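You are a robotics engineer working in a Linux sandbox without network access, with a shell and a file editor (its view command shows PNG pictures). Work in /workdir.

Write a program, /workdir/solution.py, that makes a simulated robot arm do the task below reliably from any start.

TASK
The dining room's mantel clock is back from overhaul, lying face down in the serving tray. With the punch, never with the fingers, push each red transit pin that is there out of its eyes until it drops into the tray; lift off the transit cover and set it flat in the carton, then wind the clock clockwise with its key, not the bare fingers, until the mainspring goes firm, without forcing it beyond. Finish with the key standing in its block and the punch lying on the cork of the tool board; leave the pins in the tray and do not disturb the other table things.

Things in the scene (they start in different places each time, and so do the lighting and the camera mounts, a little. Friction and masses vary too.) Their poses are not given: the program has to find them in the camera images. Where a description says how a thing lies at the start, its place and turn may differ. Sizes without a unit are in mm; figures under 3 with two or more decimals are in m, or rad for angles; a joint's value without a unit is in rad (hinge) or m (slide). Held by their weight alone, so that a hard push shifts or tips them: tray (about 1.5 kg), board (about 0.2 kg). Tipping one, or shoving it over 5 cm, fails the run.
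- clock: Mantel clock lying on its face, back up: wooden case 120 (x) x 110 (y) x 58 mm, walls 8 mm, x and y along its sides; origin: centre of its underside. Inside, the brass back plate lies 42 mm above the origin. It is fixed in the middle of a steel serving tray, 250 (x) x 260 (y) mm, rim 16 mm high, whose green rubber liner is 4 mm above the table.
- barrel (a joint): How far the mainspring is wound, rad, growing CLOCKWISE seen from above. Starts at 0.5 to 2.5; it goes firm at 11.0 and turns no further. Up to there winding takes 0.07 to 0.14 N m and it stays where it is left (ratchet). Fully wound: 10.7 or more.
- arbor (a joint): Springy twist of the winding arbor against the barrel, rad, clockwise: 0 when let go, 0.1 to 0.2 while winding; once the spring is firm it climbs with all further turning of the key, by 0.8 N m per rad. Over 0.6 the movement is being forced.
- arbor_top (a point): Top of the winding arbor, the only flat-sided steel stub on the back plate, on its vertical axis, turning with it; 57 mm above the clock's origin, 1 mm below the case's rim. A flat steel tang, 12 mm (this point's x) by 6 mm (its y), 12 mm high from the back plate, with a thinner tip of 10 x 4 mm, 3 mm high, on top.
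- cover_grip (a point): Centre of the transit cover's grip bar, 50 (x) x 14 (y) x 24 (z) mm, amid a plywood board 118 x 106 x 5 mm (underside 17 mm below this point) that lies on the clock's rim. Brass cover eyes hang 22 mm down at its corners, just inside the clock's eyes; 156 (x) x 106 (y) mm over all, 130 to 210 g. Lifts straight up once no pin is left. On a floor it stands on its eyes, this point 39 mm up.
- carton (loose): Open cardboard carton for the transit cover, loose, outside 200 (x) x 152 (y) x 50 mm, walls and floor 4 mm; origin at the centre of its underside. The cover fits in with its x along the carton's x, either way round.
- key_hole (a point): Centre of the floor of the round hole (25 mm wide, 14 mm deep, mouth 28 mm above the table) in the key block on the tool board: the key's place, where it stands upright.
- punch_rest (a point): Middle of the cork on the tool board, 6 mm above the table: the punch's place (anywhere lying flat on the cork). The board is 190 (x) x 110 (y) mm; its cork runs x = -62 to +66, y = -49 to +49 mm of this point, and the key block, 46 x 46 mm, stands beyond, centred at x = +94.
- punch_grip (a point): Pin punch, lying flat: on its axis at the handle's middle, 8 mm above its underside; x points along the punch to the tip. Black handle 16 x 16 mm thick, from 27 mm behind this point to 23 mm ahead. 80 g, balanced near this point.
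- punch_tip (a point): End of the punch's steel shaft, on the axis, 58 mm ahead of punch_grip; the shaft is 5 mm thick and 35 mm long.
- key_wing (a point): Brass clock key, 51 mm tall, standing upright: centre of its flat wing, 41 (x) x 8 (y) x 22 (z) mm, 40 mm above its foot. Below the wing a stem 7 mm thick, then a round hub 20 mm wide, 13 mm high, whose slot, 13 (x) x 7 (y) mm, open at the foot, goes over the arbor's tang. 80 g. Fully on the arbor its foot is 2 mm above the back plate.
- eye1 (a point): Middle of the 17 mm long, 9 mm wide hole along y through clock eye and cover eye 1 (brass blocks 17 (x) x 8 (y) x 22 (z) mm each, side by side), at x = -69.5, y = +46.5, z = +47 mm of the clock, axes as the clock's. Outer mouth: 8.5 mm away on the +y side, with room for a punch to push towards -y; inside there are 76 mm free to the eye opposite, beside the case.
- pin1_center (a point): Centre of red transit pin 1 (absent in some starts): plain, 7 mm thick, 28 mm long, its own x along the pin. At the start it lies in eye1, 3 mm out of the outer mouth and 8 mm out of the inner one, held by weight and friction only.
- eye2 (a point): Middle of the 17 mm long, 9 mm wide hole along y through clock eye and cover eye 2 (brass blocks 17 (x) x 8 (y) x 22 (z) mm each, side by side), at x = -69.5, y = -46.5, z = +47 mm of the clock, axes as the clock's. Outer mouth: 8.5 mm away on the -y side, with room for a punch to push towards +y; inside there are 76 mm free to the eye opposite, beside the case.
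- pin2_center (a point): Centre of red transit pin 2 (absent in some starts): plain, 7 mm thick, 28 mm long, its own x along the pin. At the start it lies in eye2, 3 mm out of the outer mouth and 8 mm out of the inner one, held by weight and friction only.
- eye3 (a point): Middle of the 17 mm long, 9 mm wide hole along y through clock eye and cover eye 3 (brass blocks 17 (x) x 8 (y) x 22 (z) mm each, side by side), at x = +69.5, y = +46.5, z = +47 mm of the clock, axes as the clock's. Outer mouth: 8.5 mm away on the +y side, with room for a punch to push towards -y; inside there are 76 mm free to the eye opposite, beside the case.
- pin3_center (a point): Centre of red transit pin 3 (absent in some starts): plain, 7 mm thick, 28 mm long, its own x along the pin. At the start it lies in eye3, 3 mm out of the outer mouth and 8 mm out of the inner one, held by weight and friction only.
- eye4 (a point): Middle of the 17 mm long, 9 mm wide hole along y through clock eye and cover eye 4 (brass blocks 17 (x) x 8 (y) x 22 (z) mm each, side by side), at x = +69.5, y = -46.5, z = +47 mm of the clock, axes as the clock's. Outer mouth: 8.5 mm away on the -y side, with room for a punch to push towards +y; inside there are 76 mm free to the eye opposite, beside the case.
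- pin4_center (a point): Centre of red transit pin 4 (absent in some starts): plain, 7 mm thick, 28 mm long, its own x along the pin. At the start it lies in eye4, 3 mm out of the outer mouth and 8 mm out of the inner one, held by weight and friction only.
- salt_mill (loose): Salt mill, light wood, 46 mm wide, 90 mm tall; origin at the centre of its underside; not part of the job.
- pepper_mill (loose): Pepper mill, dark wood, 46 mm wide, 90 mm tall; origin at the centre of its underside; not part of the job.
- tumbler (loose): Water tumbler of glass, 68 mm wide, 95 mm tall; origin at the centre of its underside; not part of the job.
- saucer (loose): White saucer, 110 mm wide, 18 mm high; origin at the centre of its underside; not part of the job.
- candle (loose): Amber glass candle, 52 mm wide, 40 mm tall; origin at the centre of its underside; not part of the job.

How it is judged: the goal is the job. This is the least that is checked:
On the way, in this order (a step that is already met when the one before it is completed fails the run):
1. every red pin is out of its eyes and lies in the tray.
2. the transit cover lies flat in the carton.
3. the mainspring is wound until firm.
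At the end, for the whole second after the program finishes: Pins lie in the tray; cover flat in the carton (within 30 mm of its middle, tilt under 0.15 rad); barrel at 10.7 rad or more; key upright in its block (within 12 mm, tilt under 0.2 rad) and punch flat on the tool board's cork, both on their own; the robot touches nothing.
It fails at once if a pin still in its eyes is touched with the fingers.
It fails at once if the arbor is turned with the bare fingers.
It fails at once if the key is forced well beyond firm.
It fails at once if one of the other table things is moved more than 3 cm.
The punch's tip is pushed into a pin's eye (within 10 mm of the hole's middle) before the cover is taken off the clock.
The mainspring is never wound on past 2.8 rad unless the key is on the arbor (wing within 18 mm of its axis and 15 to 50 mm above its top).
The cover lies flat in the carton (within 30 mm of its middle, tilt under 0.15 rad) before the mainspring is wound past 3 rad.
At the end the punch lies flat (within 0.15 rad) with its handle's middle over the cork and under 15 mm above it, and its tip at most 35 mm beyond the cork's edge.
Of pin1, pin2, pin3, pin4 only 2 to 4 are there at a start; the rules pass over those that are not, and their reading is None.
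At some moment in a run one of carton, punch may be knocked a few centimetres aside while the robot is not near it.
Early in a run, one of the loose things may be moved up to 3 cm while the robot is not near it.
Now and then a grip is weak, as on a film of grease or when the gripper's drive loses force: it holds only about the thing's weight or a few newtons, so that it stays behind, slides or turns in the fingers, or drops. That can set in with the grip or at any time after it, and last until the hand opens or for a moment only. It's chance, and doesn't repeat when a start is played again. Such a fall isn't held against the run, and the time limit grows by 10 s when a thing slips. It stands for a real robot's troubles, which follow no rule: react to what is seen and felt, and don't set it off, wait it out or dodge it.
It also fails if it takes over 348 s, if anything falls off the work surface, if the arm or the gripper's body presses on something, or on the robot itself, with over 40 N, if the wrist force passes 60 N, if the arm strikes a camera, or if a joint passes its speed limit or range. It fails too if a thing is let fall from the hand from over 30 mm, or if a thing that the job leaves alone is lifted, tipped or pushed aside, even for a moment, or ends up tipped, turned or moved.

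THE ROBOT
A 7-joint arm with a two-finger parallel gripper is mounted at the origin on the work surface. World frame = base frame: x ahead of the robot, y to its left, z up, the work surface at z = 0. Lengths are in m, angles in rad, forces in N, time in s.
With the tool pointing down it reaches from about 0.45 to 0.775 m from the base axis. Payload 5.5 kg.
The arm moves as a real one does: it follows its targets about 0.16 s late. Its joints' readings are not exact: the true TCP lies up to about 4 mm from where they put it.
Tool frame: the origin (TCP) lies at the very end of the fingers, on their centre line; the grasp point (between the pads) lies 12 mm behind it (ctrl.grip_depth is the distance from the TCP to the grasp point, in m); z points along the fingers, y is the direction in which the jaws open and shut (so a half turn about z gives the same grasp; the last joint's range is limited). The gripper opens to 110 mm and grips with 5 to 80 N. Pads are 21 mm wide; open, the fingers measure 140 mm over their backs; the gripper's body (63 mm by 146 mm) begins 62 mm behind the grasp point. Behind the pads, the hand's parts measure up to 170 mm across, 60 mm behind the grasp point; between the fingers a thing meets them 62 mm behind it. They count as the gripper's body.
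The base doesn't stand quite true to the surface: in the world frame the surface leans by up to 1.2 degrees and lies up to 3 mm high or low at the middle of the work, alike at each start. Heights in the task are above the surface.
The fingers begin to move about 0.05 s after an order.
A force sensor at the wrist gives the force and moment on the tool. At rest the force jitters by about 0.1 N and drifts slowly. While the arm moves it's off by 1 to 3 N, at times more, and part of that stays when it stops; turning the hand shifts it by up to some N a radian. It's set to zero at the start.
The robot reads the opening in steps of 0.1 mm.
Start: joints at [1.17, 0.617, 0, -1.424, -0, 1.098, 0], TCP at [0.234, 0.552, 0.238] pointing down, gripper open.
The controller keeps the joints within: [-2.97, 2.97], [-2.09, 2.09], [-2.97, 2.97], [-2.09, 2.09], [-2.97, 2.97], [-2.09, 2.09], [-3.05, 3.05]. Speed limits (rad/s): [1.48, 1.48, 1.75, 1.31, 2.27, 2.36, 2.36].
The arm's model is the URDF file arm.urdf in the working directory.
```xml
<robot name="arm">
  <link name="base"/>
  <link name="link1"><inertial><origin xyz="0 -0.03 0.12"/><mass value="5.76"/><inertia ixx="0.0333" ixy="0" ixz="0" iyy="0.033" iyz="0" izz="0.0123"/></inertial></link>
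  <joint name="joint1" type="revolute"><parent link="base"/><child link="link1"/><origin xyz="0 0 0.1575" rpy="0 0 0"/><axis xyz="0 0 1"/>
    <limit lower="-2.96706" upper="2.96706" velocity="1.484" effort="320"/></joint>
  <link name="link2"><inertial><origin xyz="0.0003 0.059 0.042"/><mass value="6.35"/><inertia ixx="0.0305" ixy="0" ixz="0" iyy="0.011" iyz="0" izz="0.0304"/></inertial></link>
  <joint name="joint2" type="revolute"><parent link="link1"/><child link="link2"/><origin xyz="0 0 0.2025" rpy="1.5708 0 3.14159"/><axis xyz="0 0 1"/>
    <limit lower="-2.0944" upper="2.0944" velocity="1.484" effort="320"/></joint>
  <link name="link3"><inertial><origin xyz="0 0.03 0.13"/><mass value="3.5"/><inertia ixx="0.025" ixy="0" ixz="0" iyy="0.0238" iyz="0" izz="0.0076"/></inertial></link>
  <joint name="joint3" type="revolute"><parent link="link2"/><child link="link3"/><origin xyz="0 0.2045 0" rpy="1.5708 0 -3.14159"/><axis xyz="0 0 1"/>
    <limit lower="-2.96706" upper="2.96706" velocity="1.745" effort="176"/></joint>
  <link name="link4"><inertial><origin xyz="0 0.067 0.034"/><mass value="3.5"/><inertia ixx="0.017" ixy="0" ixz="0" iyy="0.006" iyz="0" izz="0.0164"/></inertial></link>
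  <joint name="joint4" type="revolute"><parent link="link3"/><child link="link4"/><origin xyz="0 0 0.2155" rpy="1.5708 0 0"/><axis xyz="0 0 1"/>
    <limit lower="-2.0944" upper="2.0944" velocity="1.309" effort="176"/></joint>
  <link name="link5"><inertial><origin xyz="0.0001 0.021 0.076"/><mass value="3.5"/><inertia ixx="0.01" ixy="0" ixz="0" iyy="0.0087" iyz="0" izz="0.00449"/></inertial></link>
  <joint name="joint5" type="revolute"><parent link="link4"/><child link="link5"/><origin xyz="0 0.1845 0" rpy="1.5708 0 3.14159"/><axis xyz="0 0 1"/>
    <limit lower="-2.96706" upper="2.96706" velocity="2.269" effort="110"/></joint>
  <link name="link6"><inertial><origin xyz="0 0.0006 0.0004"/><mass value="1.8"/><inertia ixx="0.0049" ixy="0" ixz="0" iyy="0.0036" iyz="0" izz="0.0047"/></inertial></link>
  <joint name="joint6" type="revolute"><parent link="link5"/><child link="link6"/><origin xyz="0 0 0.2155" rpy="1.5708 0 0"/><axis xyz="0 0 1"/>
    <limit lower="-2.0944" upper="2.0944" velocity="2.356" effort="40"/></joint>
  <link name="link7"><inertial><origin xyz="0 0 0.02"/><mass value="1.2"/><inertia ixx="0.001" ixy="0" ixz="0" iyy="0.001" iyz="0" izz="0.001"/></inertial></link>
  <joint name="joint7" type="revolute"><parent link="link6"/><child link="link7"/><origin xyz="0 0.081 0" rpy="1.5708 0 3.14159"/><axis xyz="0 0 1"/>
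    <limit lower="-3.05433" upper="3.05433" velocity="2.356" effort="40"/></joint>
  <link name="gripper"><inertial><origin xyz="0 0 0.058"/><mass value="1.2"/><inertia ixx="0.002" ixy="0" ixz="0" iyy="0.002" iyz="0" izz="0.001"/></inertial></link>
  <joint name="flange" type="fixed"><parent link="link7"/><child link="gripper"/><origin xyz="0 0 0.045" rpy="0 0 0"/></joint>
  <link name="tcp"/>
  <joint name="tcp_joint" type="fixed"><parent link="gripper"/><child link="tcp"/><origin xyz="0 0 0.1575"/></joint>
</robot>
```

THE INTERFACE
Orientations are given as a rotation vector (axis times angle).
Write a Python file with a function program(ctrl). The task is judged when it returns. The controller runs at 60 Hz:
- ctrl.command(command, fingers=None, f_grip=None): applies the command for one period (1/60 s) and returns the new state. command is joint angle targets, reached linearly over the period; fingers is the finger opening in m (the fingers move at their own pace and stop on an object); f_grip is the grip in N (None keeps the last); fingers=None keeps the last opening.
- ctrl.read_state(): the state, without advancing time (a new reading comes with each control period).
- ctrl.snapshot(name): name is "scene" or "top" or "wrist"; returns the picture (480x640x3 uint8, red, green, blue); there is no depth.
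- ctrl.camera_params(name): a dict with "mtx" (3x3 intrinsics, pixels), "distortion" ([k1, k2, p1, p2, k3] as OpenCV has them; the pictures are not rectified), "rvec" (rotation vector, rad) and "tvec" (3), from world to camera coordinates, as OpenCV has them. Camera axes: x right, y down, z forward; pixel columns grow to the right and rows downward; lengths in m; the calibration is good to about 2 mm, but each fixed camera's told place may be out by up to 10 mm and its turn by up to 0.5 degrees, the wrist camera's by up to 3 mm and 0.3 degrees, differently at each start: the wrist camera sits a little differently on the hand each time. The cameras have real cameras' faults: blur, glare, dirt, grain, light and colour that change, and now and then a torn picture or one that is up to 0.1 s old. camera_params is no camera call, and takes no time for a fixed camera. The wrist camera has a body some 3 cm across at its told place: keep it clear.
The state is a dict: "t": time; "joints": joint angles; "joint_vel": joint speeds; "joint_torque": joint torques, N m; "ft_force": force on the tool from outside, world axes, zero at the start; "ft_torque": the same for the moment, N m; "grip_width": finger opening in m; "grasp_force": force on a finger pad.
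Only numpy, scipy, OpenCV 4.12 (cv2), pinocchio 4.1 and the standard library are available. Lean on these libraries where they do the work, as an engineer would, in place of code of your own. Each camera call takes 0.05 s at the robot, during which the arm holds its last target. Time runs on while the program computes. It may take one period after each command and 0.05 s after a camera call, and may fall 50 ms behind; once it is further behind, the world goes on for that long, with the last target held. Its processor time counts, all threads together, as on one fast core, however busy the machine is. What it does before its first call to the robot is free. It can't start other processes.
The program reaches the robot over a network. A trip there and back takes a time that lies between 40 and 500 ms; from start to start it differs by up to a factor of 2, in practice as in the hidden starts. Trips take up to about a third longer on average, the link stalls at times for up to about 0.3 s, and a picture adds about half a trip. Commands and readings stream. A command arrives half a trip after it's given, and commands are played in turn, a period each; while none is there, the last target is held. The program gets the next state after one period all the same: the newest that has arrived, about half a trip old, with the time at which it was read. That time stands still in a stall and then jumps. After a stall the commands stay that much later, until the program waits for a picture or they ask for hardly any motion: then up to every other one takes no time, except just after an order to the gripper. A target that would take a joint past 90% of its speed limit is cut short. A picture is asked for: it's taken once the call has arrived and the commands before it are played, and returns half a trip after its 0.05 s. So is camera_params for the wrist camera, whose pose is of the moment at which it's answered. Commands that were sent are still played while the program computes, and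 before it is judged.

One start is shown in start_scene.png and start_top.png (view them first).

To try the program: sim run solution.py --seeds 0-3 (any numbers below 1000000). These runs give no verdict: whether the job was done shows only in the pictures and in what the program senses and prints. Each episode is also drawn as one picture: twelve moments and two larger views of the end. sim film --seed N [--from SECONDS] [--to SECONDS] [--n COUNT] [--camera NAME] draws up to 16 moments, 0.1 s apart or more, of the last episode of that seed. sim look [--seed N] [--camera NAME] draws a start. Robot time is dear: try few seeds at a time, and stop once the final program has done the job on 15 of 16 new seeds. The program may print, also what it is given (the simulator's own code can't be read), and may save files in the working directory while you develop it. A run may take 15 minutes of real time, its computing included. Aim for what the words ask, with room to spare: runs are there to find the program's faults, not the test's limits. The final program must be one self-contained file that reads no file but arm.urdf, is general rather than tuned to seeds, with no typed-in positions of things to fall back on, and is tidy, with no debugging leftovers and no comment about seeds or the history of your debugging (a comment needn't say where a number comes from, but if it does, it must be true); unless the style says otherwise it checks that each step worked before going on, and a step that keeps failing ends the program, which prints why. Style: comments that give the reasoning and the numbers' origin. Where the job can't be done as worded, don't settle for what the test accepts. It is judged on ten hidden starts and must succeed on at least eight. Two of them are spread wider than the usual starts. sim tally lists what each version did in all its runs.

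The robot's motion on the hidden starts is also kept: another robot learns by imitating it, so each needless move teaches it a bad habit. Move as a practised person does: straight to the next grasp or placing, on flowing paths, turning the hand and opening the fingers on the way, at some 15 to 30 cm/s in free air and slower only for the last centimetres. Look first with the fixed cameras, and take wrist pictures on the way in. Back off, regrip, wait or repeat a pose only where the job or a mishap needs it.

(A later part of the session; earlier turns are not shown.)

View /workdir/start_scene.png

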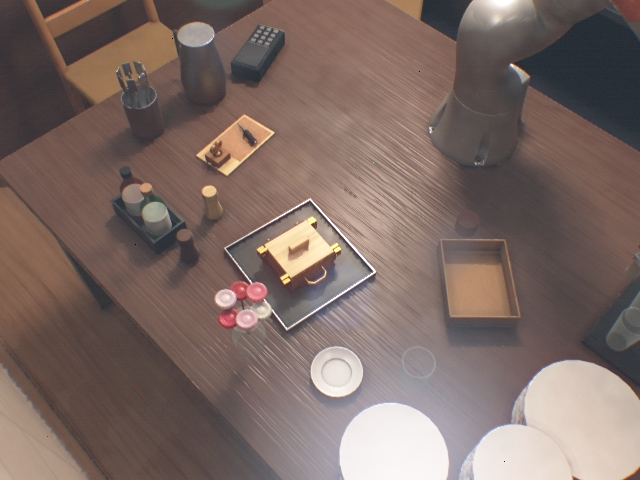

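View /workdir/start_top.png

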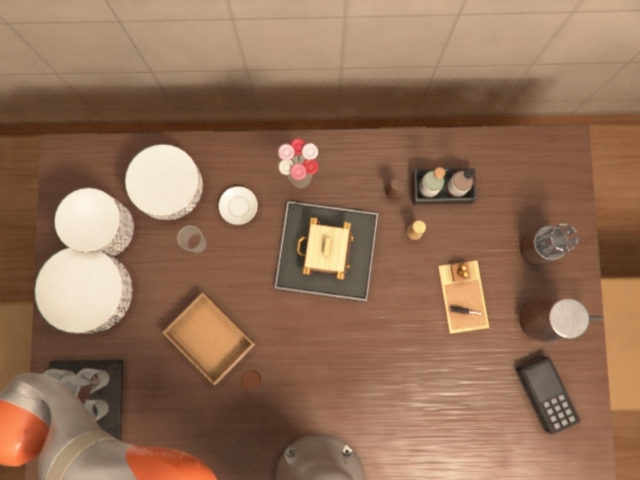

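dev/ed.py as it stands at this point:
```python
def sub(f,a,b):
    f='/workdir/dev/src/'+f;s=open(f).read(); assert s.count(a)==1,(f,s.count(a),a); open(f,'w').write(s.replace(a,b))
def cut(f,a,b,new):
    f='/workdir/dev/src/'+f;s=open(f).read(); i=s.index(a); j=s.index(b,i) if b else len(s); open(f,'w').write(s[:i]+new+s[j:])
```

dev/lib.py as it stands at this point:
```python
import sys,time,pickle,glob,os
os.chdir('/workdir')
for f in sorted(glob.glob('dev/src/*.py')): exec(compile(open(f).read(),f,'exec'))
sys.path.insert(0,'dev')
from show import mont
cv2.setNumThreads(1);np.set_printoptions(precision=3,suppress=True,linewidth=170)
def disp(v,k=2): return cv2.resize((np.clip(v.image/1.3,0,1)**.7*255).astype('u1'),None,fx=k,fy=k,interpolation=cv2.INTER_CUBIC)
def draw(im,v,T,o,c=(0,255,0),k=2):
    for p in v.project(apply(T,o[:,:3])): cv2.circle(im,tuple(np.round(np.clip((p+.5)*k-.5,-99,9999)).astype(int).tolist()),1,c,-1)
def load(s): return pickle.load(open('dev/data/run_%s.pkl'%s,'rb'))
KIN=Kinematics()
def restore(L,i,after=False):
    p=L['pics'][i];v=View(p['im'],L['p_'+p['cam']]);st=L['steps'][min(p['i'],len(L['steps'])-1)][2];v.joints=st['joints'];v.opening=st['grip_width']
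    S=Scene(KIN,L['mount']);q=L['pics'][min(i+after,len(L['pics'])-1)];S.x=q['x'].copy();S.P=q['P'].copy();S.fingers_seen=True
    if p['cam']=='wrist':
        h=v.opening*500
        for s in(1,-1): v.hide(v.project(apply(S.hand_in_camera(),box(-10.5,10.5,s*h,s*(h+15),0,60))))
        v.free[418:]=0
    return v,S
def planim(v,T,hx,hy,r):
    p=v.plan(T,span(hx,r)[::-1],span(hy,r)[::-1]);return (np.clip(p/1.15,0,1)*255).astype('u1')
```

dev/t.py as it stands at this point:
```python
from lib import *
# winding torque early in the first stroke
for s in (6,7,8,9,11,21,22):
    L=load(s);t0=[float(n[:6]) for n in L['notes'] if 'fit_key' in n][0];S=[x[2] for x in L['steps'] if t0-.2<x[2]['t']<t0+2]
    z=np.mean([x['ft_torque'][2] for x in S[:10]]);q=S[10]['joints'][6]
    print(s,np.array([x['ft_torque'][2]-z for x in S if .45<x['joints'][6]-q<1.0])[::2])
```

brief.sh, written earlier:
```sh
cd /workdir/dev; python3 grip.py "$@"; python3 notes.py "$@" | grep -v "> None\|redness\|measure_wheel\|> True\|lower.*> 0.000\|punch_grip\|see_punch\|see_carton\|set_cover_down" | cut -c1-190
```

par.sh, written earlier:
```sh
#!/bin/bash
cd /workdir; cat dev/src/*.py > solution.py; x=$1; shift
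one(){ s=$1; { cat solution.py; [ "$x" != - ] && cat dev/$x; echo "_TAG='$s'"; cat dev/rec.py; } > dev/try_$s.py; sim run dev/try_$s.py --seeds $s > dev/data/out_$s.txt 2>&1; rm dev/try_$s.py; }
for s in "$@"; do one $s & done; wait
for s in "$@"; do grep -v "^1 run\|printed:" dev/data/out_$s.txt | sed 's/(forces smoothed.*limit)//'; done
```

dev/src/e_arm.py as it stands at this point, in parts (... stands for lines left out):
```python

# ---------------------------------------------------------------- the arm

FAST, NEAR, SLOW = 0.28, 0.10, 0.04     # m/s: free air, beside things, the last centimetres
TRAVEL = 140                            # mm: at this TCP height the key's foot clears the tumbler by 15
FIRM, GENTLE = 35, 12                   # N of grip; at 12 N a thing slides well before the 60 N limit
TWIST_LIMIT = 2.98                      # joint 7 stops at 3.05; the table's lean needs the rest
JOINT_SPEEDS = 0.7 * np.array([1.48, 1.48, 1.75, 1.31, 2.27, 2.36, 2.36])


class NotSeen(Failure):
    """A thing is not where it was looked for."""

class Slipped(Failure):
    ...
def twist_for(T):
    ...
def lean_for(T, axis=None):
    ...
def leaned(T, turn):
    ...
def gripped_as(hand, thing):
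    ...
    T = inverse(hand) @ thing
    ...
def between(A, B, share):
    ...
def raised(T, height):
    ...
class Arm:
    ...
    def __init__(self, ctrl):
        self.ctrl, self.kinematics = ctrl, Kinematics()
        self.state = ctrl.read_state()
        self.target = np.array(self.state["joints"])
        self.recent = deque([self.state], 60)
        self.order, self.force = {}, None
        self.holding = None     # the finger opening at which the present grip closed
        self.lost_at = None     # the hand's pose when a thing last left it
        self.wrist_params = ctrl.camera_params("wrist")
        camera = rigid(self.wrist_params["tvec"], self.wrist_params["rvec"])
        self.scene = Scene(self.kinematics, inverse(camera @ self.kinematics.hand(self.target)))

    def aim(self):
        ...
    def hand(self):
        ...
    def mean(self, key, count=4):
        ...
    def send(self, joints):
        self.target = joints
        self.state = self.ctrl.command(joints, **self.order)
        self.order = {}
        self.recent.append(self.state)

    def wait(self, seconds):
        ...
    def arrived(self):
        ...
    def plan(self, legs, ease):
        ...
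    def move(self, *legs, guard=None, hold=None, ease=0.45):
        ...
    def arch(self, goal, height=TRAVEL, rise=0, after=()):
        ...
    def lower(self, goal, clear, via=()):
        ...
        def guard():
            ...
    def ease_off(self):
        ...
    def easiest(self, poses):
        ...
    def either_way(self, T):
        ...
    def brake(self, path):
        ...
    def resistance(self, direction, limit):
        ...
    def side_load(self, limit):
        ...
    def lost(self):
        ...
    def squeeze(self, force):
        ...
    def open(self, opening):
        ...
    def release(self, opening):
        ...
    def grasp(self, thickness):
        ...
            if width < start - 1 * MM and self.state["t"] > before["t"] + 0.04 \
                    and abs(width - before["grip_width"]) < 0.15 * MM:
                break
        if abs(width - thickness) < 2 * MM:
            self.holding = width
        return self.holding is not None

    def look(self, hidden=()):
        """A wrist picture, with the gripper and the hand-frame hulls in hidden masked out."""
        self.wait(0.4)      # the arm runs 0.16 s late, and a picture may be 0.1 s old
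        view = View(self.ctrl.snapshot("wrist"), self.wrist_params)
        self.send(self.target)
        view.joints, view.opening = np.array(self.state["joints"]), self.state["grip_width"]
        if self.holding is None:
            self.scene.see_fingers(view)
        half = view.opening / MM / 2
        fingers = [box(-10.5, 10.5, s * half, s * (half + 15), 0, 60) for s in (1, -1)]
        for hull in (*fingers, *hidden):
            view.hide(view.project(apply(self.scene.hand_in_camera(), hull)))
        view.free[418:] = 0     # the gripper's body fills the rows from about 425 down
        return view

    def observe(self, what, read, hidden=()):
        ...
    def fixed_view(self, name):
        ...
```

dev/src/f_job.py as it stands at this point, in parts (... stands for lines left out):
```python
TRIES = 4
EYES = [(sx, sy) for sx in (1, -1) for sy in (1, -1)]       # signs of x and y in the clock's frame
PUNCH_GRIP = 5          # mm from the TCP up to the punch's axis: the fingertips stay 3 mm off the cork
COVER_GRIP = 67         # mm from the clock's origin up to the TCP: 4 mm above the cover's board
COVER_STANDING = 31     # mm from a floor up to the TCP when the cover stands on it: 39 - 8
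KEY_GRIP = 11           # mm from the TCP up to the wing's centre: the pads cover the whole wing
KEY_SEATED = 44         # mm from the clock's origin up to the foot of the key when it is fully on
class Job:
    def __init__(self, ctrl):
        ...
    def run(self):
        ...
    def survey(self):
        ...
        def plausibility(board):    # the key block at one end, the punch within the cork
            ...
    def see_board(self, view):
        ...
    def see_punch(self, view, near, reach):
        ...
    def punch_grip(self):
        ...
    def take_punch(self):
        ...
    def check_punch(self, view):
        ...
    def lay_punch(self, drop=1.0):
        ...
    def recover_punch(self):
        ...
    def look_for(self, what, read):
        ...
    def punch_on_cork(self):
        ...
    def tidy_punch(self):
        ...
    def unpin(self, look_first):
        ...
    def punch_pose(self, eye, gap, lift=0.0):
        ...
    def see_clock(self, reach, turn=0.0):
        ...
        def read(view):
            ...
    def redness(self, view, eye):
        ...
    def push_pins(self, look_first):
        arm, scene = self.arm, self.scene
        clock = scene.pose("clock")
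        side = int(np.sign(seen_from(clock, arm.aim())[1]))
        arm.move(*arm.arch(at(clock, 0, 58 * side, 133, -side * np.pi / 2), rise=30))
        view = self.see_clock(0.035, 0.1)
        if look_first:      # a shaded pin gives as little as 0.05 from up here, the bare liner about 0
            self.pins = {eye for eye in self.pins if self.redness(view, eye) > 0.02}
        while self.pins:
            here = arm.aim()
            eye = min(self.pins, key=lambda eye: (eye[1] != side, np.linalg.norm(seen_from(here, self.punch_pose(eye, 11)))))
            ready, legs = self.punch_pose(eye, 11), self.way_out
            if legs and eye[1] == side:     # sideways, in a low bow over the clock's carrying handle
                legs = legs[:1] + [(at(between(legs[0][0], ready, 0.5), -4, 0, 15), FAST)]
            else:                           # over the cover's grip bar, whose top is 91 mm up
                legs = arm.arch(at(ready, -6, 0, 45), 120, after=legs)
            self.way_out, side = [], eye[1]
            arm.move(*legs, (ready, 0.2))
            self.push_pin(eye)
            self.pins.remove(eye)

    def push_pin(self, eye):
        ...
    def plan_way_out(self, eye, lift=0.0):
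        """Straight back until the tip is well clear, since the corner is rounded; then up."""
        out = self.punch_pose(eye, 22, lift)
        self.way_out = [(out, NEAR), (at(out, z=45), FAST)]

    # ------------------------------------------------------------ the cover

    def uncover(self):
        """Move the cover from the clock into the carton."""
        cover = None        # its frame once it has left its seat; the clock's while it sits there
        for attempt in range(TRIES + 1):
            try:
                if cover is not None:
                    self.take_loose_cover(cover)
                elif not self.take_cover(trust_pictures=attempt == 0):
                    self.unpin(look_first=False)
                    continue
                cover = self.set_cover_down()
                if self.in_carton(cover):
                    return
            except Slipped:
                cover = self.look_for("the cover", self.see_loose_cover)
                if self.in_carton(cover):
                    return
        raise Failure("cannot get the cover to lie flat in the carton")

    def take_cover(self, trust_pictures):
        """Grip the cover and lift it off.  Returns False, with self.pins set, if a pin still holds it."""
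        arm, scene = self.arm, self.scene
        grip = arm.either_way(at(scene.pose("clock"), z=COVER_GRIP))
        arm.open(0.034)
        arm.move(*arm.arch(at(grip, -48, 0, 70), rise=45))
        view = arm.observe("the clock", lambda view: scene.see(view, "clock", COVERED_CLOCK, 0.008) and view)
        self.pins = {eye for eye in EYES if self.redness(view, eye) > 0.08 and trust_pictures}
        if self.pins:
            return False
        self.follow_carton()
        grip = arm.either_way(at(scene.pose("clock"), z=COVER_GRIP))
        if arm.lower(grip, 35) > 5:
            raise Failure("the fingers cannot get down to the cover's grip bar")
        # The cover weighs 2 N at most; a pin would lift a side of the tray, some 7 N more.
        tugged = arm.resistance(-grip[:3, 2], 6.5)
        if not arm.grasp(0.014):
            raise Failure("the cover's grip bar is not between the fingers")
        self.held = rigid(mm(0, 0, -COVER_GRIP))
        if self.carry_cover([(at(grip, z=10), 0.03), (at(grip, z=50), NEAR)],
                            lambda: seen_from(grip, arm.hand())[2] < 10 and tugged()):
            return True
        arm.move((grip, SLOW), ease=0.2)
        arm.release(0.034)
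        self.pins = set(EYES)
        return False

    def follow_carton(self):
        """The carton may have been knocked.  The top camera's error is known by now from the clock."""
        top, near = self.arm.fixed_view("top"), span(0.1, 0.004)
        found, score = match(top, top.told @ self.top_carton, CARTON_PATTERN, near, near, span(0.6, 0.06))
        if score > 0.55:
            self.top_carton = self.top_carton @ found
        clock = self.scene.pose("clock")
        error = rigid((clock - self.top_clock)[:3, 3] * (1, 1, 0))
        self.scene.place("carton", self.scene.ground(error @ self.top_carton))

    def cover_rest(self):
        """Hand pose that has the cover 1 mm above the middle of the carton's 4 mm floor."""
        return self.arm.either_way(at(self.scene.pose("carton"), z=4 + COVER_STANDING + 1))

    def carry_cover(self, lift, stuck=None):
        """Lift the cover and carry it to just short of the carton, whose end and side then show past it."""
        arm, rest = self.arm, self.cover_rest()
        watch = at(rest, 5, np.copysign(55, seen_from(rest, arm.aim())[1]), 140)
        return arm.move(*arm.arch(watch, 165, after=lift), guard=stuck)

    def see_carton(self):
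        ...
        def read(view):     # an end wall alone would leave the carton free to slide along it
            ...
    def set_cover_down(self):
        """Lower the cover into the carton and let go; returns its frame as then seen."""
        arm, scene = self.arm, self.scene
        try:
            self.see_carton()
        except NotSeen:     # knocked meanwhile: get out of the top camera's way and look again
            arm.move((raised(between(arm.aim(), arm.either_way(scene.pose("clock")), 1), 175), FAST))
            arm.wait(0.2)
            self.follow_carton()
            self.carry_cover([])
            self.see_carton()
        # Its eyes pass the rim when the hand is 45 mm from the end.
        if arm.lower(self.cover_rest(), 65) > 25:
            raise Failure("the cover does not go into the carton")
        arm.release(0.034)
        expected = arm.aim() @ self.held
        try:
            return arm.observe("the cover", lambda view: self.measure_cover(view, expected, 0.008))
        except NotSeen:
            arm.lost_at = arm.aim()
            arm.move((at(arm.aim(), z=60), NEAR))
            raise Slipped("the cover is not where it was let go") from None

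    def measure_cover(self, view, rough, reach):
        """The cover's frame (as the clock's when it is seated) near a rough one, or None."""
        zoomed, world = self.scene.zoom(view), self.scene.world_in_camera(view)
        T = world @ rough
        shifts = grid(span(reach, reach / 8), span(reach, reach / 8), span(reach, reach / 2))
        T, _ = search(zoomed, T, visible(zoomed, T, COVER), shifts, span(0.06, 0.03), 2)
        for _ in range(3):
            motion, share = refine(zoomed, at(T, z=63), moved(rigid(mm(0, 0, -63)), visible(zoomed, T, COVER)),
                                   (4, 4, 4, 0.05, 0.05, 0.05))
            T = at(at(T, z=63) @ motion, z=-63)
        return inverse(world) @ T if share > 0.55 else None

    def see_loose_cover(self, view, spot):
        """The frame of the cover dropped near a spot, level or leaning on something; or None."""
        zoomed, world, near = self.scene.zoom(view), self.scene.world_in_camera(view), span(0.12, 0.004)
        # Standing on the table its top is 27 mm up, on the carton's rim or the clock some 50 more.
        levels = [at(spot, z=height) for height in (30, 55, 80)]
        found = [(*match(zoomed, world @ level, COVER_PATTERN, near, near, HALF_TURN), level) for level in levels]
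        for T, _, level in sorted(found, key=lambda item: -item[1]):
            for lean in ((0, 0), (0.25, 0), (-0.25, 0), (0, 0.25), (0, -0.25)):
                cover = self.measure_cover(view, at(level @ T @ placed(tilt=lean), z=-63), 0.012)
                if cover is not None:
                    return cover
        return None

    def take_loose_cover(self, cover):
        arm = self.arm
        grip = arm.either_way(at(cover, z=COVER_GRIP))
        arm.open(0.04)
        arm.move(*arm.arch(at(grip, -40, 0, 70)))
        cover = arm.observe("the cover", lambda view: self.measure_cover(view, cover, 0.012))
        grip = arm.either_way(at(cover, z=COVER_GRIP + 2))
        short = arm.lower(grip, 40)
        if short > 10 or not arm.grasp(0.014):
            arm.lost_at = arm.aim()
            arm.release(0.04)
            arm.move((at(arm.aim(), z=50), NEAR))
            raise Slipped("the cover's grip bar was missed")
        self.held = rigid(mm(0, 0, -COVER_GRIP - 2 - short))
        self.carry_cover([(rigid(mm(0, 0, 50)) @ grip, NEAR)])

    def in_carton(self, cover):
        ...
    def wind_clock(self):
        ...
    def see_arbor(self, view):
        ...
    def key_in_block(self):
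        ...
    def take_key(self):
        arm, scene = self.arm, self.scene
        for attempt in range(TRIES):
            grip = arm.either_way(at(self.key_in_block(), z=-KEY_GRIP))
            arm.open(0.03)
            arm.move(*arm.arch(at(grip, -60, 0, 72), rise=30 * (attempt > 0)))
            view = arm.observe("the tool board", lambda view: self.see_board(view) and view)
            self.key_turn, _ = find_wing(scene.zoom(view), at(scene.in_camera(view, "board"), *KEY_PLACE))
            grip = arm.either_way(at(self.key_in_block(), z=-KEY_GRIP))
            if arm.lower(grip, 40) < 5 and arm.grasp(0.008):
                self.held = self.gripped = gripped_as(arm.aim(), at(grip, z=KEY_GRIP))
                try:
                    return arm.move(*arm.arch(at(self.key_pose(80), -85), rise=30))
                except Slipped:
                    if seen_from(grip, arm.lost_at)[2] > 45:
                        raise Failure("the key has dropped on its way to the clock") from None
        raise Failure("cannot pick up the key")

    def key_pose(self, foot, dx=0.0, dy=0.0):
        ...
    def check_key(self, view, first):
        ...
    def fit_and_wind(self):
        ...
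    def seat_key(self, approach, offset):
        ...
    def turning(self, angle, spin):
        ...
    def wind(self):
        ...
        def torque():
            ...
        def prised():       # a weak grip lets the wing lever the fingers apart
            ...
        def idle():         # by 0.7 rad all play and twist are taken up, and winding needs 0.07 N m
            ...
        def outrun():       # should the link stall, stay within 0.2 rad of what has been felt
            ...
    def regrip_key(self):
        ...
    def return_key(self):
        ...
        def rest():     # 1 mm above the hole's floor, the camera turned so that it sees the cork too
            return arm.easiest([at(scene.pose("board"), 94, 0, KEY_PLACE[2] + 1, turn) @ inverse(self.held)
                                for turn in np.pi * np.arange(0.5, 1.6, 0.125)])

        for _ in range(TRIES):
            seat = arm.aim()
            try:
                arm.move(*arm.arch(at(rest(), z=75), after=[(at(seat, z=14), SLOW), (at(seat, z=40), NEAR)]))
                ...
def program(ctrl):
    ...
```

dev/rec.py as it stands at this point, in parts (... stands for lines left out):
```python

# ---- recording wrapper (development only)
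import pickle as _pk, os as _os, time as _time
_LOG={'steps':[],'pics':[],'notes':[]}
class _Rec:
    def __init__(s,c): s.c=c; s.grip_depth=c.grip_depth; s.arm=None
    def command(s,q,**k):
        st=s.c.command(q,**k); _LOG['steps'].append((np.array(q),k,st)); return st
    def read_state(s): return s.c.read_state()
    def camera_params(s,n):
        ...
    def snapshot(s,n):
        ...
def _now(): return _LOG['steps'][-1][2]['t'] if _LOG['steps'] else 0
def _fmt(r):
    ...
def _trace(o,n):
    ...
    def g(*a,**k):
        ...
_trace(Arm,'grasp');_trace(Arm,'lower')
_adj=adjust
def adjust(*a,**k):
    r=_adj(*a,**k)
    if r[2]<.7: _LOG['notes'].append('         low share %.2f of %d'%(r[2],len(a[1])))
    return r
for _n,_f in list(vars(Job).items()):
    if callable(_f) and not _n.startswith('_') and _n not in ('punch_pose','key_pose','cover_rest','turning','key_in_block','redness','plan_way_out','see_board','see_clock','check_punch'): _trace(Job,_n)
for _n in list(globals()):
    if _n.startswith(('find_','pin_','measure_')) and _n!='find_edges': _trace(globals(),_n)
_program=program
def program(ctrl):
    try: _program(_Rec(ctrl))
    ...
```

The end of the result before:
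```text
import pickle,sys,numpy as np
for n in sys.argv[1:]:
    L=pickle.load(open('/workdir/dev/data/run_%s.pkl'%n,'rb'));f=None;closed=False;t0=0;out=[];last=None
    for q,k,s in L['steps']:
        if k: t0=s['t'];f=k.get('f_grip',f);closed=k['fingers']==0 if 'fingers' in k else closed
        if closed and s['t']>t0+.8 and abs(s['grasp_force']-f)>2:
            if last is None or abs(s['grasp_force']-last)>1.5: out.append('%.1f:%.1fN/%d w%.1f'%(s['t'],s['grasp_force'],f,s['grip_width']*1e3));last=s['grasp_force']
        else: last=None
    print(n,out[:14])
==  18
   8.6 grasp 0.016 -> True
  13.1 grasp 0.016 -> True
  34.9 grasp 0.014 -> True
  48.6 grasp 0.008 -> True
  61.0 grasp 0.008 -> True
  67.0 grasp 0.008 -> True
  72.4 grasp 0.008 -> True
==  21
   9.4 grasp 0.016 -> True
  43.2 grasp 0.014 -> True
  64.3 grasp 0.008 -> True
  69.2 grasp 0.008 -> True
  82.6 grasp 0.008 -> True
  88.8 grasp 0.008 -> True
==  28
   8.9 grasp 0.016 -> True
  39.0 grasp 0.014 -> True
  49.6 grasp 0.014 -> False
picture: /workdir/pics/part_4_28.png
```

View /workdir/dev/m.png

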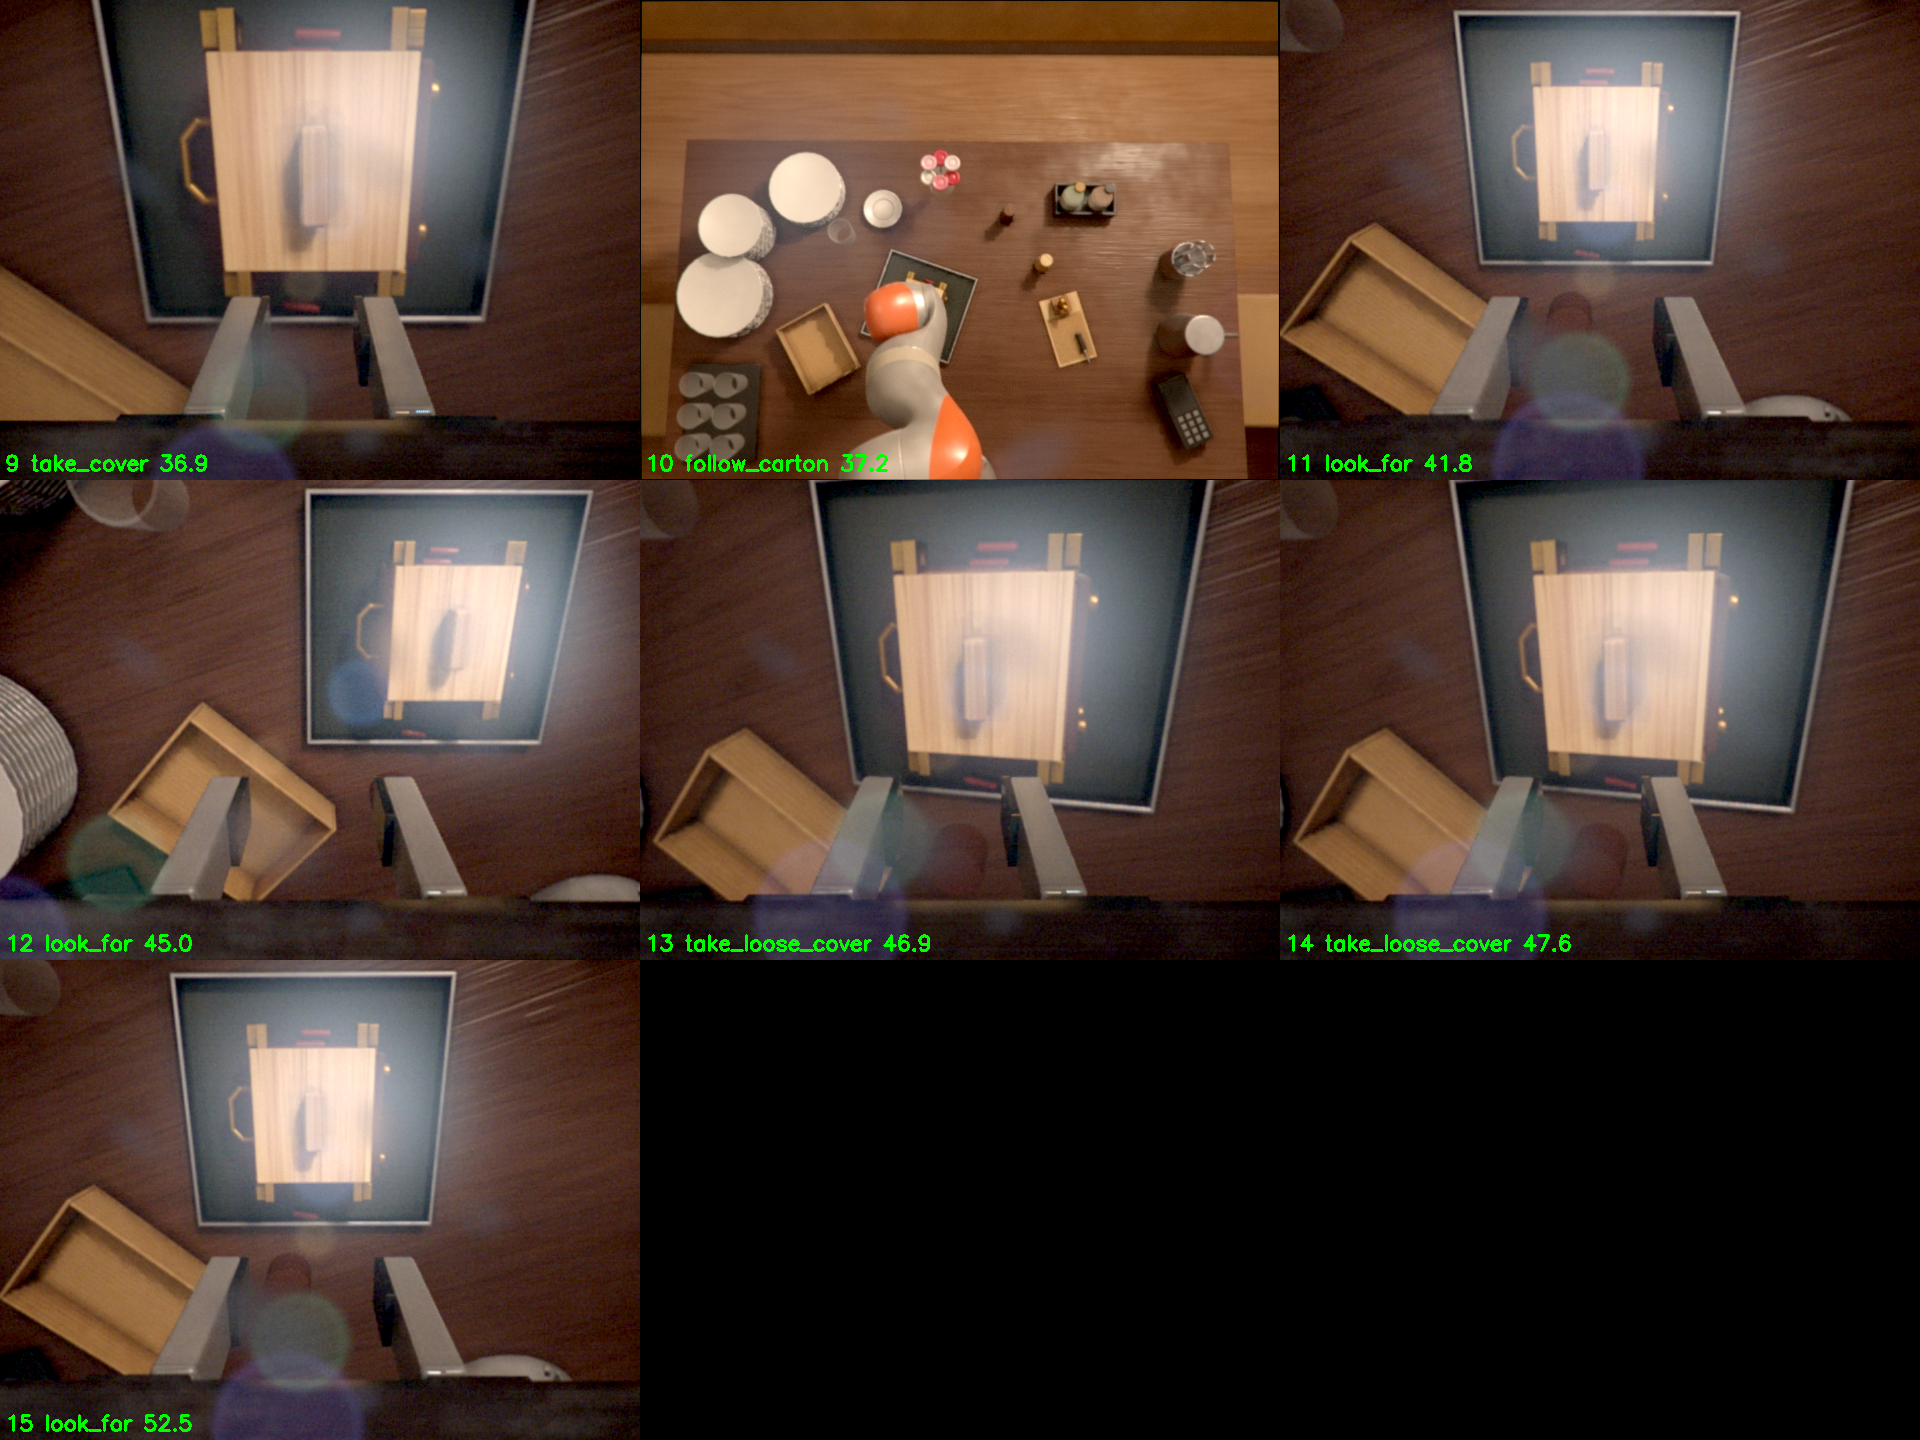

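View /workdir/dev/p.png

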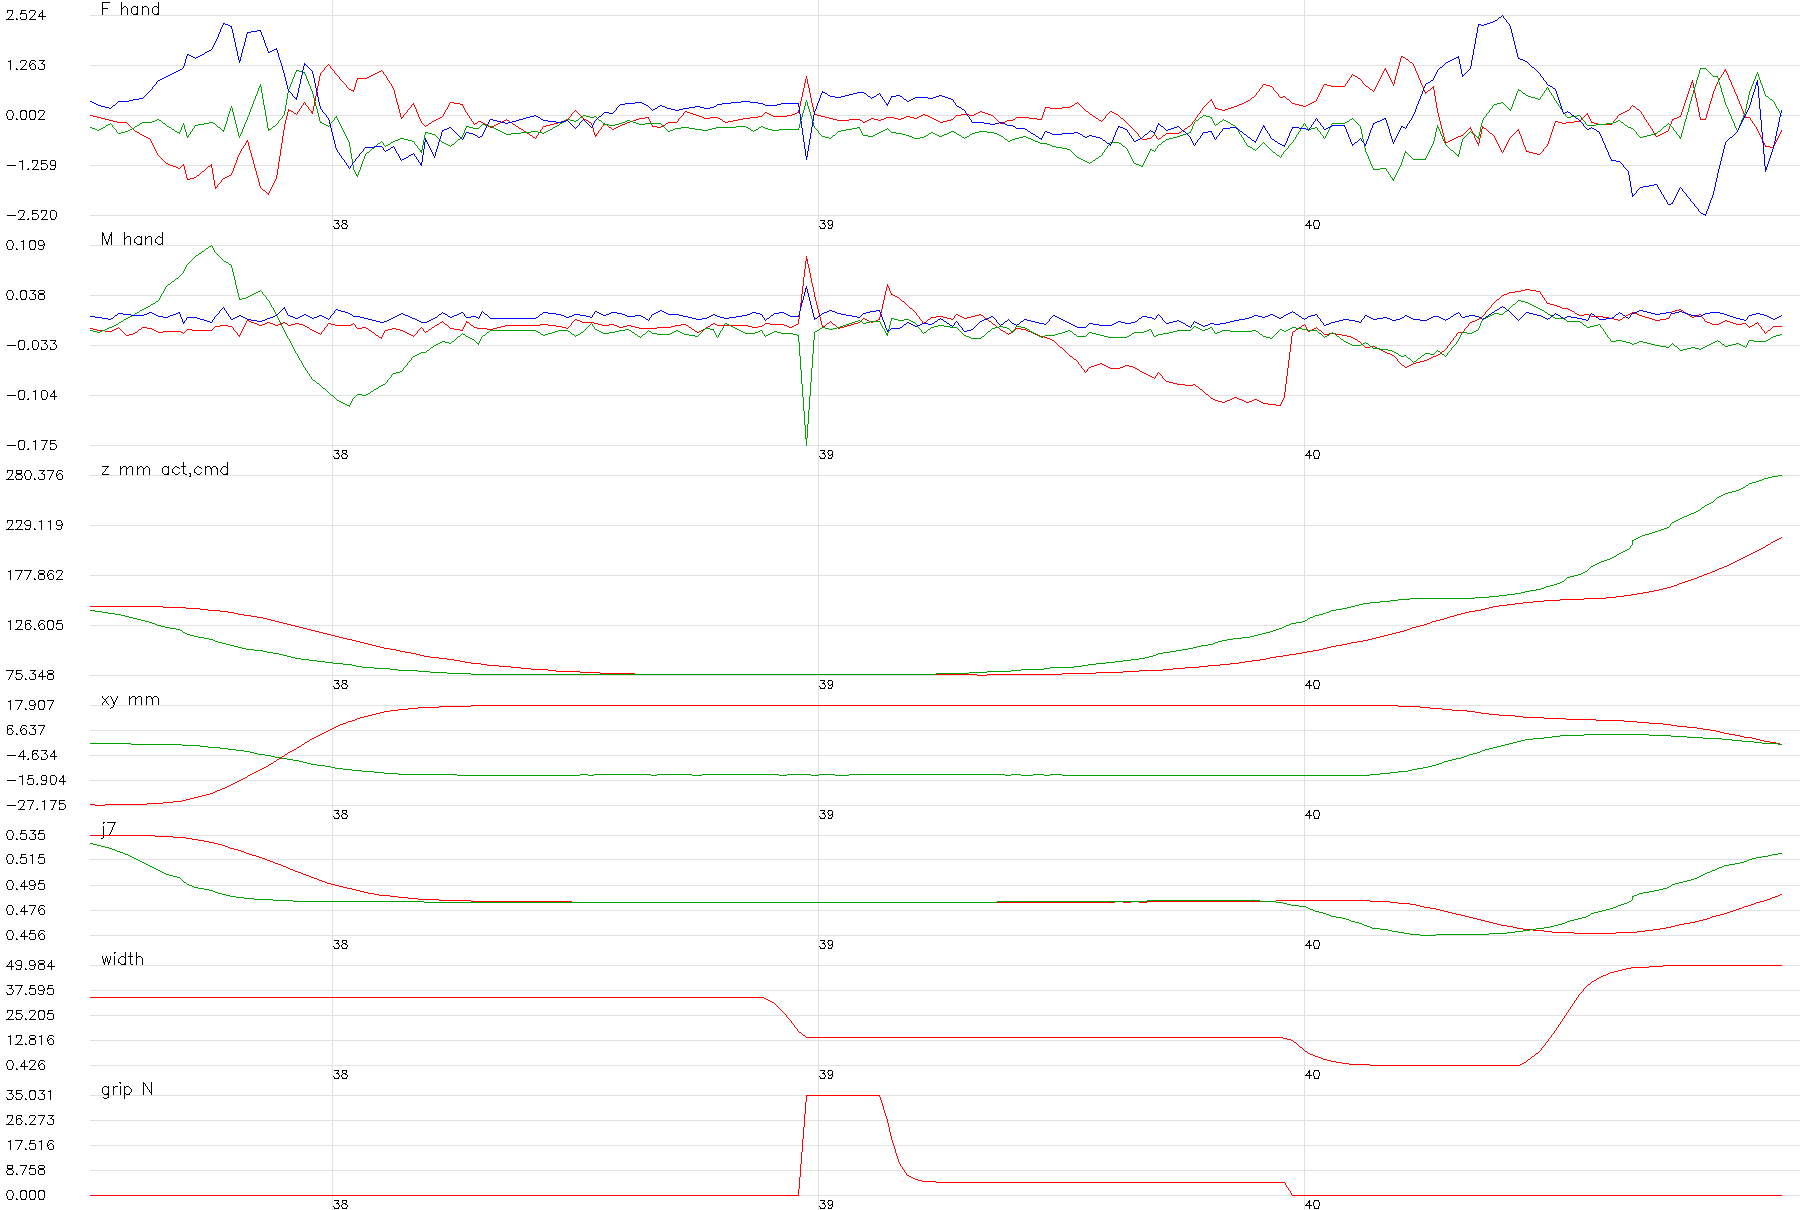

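```bash
cd /workdir/dev; cat > e.py <<'E'
from ed import *
sub('e_arm.py','''        self.order, self.force = {}, None
''','''        self.order, self.force = {}, None
        self.still = 0.0        # seconds for which the target has not changed
''')
sub('e_arm.py','''        self.target = joints
''','''        self.still = self.still + PERIOD if np.array_equal(joints, self.target) else 0.0
        self.target = joints
''')
sub('e_arm.py','self.wait(0.4)      # the arm','self.wait(0.4 - self.still)     # the arm')
sub('e_arm.py','''    def look(self, hidden=()):''','''    def pick_up(self, legs, stuck=lambda: False):
        """Lift the gripped thing along legs; returns False if it is stuck().

        If the pads are felt to lose their force before it is 15 mm up, it is set back and gripped anew.
        """
        start, thickness = self.aim(), self.holding

        def weak():
            return self.state["grasp_force"] < FIRM / 2 and np.linalg.norm(seen_from(start, self.aim())) < 15

        for _ in range(TRIES):
            if self.move(*legs, guard=lambda: weak() or stuck()):
                return True
            if not weak():
                return False
            self.move((start, SLOW), ease=0.2)
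            self.wait(0.2)
            self.release(thickness + 6 * MM)
            if not self.grasp(thickness):
                break
        self.lost_at = start
        raise Slipped("the fingers get no hold")

    def look(self, hidden=()):''')
sub('f_job.py','TRIES = 4\n','')
sub('e_arm.py','TWIST_LIMIT =','TRIES = 4                               # of a step that may fail by chance\nTWIST_LIMIT =')
sub('f_job.py','arm.move(*arm.arch(at(clock, 0, 58 * side, 133, -side * np.pi / 2), rise=30))','arm.pick_up(arm.arch(at(clock, 0, 58 * side, 133, -side * np.pi / 2), rise=30))')
sub('f_job.py','def carry_cover(self, lift, stuck=None):','def to_carton(self, lift):')
sub('f_job.py','"""Lift the cover and carry it to just short','"""Legs that lift the cover and carry it to just short')
sub('f_job.py','return arm.move(*arm.arch(watch, 165, after=lift), guard=stuck)','return arm.arch(watch, 165, after=lift)')
sub('f_job.py','''        if self.carry_cover([(at(grip, z=10), 0.03), (at(grip, z=50), NEAR)],
                            lambda''','''        if arm.pick_up(self.to_carton([(at(grip, z=10), 0.03), (at(grip, z=50), NEAR)]),
                       lambda''')
sub('f_job.py','self.carry_cover([])','arm.move(*self.to_carton([]))')
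sub('f_job.py','self.carry_cover([(rigid(mm(0, 0, 50)) @ grip, NEAR)])','arm.pick_up(self.to_carton([(rigid(mm(0, 0, 50)) @ grip, NEAR)]))')
sub('f_job.py','return arm.move(*arm.arch(at(self.key_pose(80), -85), rise=30))','return arm.pick_up(arm.arch(at(self.key_pose(80), -85), rise=30))')
sub('f_job.py','arm.move(*arm.arch(at(rest(), z=75), after=','arm.pick_up(arm.arch(at(rest(), z=75), after=')
cut('f_job.py','    def uncover','    def follow_carton','''    def uncover(self):
        """Move the cover from the clock into the carton."""
        arm = self.arm
        loose = None        # the cover's frame once it has left its seat; on the seat it is the clock's
        for attempt in range(TRIES + 2):
            try:
                if loose is not None:
                    self.take_loose_cover(loose)
                elif not self.take_cover(first=attempt == 0):
                    self.unpin(look_first=False)
                    continue
                loose = self.set_cover_down()
            except Slipped:
                # Within 45 mm of the grip, the hand has just slid off the bar.
                if loose is None and np.linalg.norm(seen_from(self.scene.pose("clock"), arm.lost_at)) < COVER_GRIP + 45:
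                    continue
                loose = self.look_for("the cover", self.see_loose_cover)
            if self.in_carton(loose):
                return
        raise Failure("cannot get the cover to lie flat in the carton")

    def take_cover(self, first):
        """Grip the cover and lift it off.  Returns False, with self.pins set, if a pin still holds it."""
        arm, scene = self.arm, self.scene
        grip = arm.either_way(at(scene.pose("clock"), z=COVER_GRIP))
        watch = at(grip, -48, 0, 70)
        arm.open(0.034)
        arm.move(*arm.arch(watch, rise=45 * (arm.aim()[2, 3] < grip[2, 3] + 30 * MM)))
        try:
            view = arm.observe("the cover", lambda view: scene.see(view, "clock", COVERED_CLOCK, 0.008) and view)
        except NotSeen:
            arm.lost_at = watch
            raise Slipped("the cover is not on its seat") from None
        self.pins = {eye for eye in EYES if first and self.redness(view, eye) > 0.08}
        if self.pins:
            return False
        self.follow_carton()
        grip = arm.either_way(at(scene.pose("clock"), z=COVER_GRIP))
        if arm.lower(grip, 35) > 5:
            raise Failure("the fingers cannot get down to the cover's grip bar")
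        # The cover weighs 2 N at most; a pin would lift a side of the tray, some 7 N more.
        tugged = arm.resistance(-grip[:3, 2], 6.5)
        if not arm.grasp(0.014):
            raise Failure("the cover's grip bar is not between the fingers")
        self.held = rigid(mm(0, 0, -COVER_GRIP))
        if arm.pick_up(self.to_carton([(at(grip, z=10), 0.03), (at(grip, z=50), NEAR)]),
                       lambda: seen_from(grip, arm.hand())[2] < 10 and tugged()):
            return True
        arm.move((grip, SLOW), ease=0.2)
        arm.release(0.034)
        self.pins = set(EYES)
        return False

''')
E
python3 e.py; cat > t.py <<'E'
from lib import *
for f in sorted(glob.glob('dev/data/run_*')):
    L=pickle.load(open(f,'rb'));F=None;closed=False;t0=tg=0;out=[];w=False;n=0
    for q,k,s in L['steps']:
        if k:
            t0=s['t'];F=k.get('f_grip',F)
            if 'fingers' in k: closed=k['fingers']==0;tg=t0;w=False;n+=closed;got=False
        if closed and s['grasp_force']>.9*F: got=True
        if closed and (got or s['t']>t0+.8) and s['grasp_force']<9 and not w: w=True;out.append('%.1fs after (t %.1f) w%.0f %.0fN'%(s['t']-tg,s['t'],s['grip_width']*1e3,s['grasp_force']))
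    print(f[13:],n,out)
E
python3 t.py
```

```text
0.pkl 2 []
1.pkl 3 []
11.pkl 5 ['1.2s after (t 10.0) w16 9N']
18.pkl 7 ['0.5s after (t 8.8) w16 9N', '2.5s after (t 68.9) w8 9N']
2.pkl 3 []
21.pkl 6 ['0.7s after (t 9.8) w16 9N', '0.5s after (t 64.5) w8 8N']
22.pkl 5 []
28.pkl 3 ['0.5s after (t 39.2) w14 7N']
3.pkl 6 []
4.pkl 1 []
5.pkl 2 ['0.5s after (t 8.9) w16 8N']
6.pkl 5 []
7.pkl 5 []
8.pkl 6 []
9.pkl 6 []
```

```bash
cd /workdir/dev; cat > e.py <<'E'
from ed import *
cut('f_job.py','    def measure_cover','    def take_loose_cover','''    def measure_cover(self, view, rough, reach):
        """The cover's frame (as the clock's when it is seated) near a rough one, and the share of its edges found."""
        zoomed, world = self.scene.zoom(view), self.scene.world_in_camera(view)
        outline, T = moved(rigid(mm(0, 0, -63)), COVER), world @ at(rough, z=63)       # turns are about its top
        shifts = grid(span(reach, reach / 6), span(reach, reach / 6), span(reach, reach / 2))
        T, _ = search(zoomed, T, visible(zoomed, T, outline)[::2], shifts, span(0.06, 0.03), 2)
        for _ in range(3):
            motion, share = refine(zoomed, T, visible(zoomed, T, crisp(zoomed, T, outline, 2)), (4, 4, 6, 0.1, 0.1, 0.05))
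            T = T @ motion
        return at(inverse(world) @ T, z=-63), share

    def see_cover(self, view, rough):
        cover, share = self.measure_cover(view, rough, 0.012)
        return cover if share > 0.5 else None

    def see_loose_cover(self, view, spot):
        """The frame of the cover dropped near a spot, level or leaning on something; or None."""
        zoomed, world, near = self.scene.zoom(view), self.scene.world_in_camera(view), span(0.14, 0.004)
        # Standing on the table its top is 27 mm up; on the carton's rim or the clock, up to 62 more.
        levels = [raised(spot, self.scene.pose("carton")[2, 3] / MM + height) for height in (30, 55, 80)]
        found = [(*match(zoomed, world @ level, COVER_PATTERN, near, near, HALF_TURN), level) for level in levels]
        fits = [self.measure_cover(view, at(level @ T @ placed(tilt=lean), z=-63), 0.012)
                for T, _, level in found for lean in ((0, 0), (0.3, 0), (-0.3, 0), (0, 0.3), (0, -0.3))]
        cover, share = max(fits, key=lambda fit: fit[1])
        return cover if share > 0.55 else None

''')
sub('f_job.py','self.measure_cover(view, expected, 0.008)','self.see_cover(view, expected)')
sub('f_job.py','self.measure_cover(view, cover, 0.012))','self.see_cover(view, cover))')
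E
python3 e.py
cat > x3.py <<'E'
# dev: skip the pins' pictures? no - drop the thing DELAY s after it is gripped
_DROPS={'41':{16:1.6,14:1.7},'42':{16:2.4,14:2.3},'43':{16:1.1,14:1.35},'44':{16:2.0,14:2.0},'45':{16:5.5,14:2.8},'46':{16:1.8,14:4.4}}
_grasp0=Arm.grasp;_send0=Arm.send;_D={'due':None,'done':set()}
def _grasp1(self,th):
    r=_grasp0(self,th);k=round(th*1000);plan=_DROPS.get(_TAG,{})
    if r and k in plan and k not in _D['done']: _D['due']=self.state['t']+plan[k];_D['k']=k
    return r
def _send1(self,q):
    if _D['due'] and self.holding is not None and self.state['t']>_D['due']:
        _D['done'].add(_D['k']);_D['due']=None;_D['close']=self.state['t']+.2;self.order={'fingers':self.holding+.004};_LOG['notes'].append('%6.1f INJECTED DROP'%self.state['t'])
    elif _D.get('close') and self.state['t']>_D['close']: _D['close']=None;self.order={'fingers':0.}
    _send0(self,q)
Arm.grasp=_grasp1;Arm.send=_send1
Job.wind_clock=lambda self:None
E
sed -i "s/'check_punch'/'check_punch','to_carton','measure_cover'/; s/if r\[2\]<.7:/if r[2]<.7 and not sys._getframe(2).f_code.co_name in ('measure_cover','find_punch'):/; s/^import pickle as _pk/import sys, pickle as _pk/" rec.py
./par.sh x3.py 41 42 43; bash brief.sh 41 42 43
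```

```text
seed 41: stopped at 18.82 s: the arm or the gripper's body pressed on something with over 40 N (gripper body/arm wrist3 on salt_mill_c1) (18.82 s, 1.75 s of it while the program computed)
  peaks : {'wrist_N': 48.72, 'joint_speed': 0.7}
seed 41 drawn, picture: /workdir/pics/film_40_41.png
seed 42: ran (36.08 s, 3.75 s of it while the program computed)
  peaks : {'wrist_N': 6.31, 'joint_speed': 0.7}
    Stopped: cannot pick up the punch
seed 42 drawn, picture: /workdir/pics/film_39_42.png
seed 43: ran (63.63 s, 3.12 s of it while the program computed)
  peaks : {'wrist_N': 27.26, 'joint_speed': 0.7}
    Done: pins in the tray, cover in the carton, clock wound, key and punch put back.
seed 43 drawn, picture: /workdir/pics/film_38_43.png
41 []
42 []
43 ['56.0:10.9N/35 w13.9']
==  41
   6.7 find_wing  -> (0.471, 0.614)
   6.7 find_punch 0.080 -> (T[ 12.9 -13.1   8. ] yaw 0.083, 0.638)
  10.6 INJECTED DROP
  11.4 push_pins RAISED Slipped('it left the fingers')
  13.0 find_punch 0.130 -> (T[-39.2   3.2   8. ] yaw -3.078, 0.372)
  13.0 look_for the punch -> T[612.6 -78.1  11.2] yaw -1.297
  16.3 find_punch 0.080 -> (T[25.8 33.4  8. ] yaw 1.469, 0.300)
==  42
   6.8 find_wing  -> (2.461, 0.704)
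   6.8 find_punch 0.080 -> (T[0.9 4.5 8. ] yaw -0.052, 0.641)
  11.6 INJECTED DROP
  12.0 measure_slide 0 -> (13.800, 0.462)
  12.0 push_pins RAISED Slipped('the punch has moved in the fingers')
  12.5 lower RAISED Slipped('it left the fingers')
  12.5 lay_punch RAISED Slipped('it left the fingers')
  13.9 find_punch 0.130 -> (T[ -91.4 -117.2    8. ] yaw -0.078, 0.336)
  13.9 find_punch 0.020 -> (T[-1.5 -1.9  8. ] yaw 0.008, 0.332)
  13.9 look_for the punch -> T[ 743.9 -127.4    6.3] yaw 1.637
         low share 0.69 of 70
  16.4 find_punch 0.080 -> (T[48.7  9.3  8. ] yaw -0.003, 0.350)
  16.4 find_punch 0.020 -> (T[ 0.5 -0.1  8. ] yaw -0.001, 0.344)
  19.4 grasp 0.016 -> False
  21.2 find_punch 0.080 -> (T[0.2 4.2 8. ] yaw -0.016, 0.366)
  23.6 grasp 0.016 -> False
  25.4 find_punch 0.080 -> (T[0.8 0.1 8. ] yaw 0.011, 0.381)
  27.8 grasp 0.016 -> False
  29.6 find_punch 0.080 -> (T[-23.6  17.9   8. ] yaw 1.735, 0.388)
  34.6 grasp 0.016 -> False
  34.6 take_punch RAISED Failure('cannot pick up the punch')
  34.6 unpin RAISED Failure('cannot pick up the punch')
  34.6 run RAISED Failure('cannot pick up the punch')
==  43
   7.2 find_wing  -> (3.089, 0.680)
   7.2 find_punch 0.080 -> (T[ 6.1 -2.   8. ] yaw -0.032, 0.637)
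  10.7 INJECTED DROP
  11.5 push_pins RAISED Slipped('it left the fingers')
  13.4 find_punch 0.130 -> (T[22.2 39.8  8. ] yaw 0.021, 0.574)
  13.4 look_for the punch -> T[ 455.1 -211.     7.3] yaw 0.619
  15.0 find_punch 0.080 -> (T[ 0.5 -0.2  8. ] yaw -0.017, 0.595)
  22.3 find_punch 0.080 -> (T[1.9 1.7 8. ] yaw 0.012, 0.626)
  27.8 measure_slide 0 -> (0.500, 0.628)
  29.7 measure_slide 0.500 -> (0.400, 0.674)
  35.5 measure_slide 0.500 -> (0.000, 0.640)
         low share 0.55 of 47
  49.4 INJECTED DROP
  50.1 take_cover RAISED Slipped('it left the fingers')
  51.6 see_loose_cover  -> T[584.  123.4 -29. ] yaw 0.204
  51.6 look_for the cover -> T[584.  123.4 -29. ] yaw 0.204
  51.6 in_carton  -> False
  53.8 see_cover  -> T[584.1 123.5 -28.2] yaw 0.204
  61.5 lower 65 -> 0.811
  62.1 see_cover  -> T[433.1 323.3 -23. ] yaw -0.332
```

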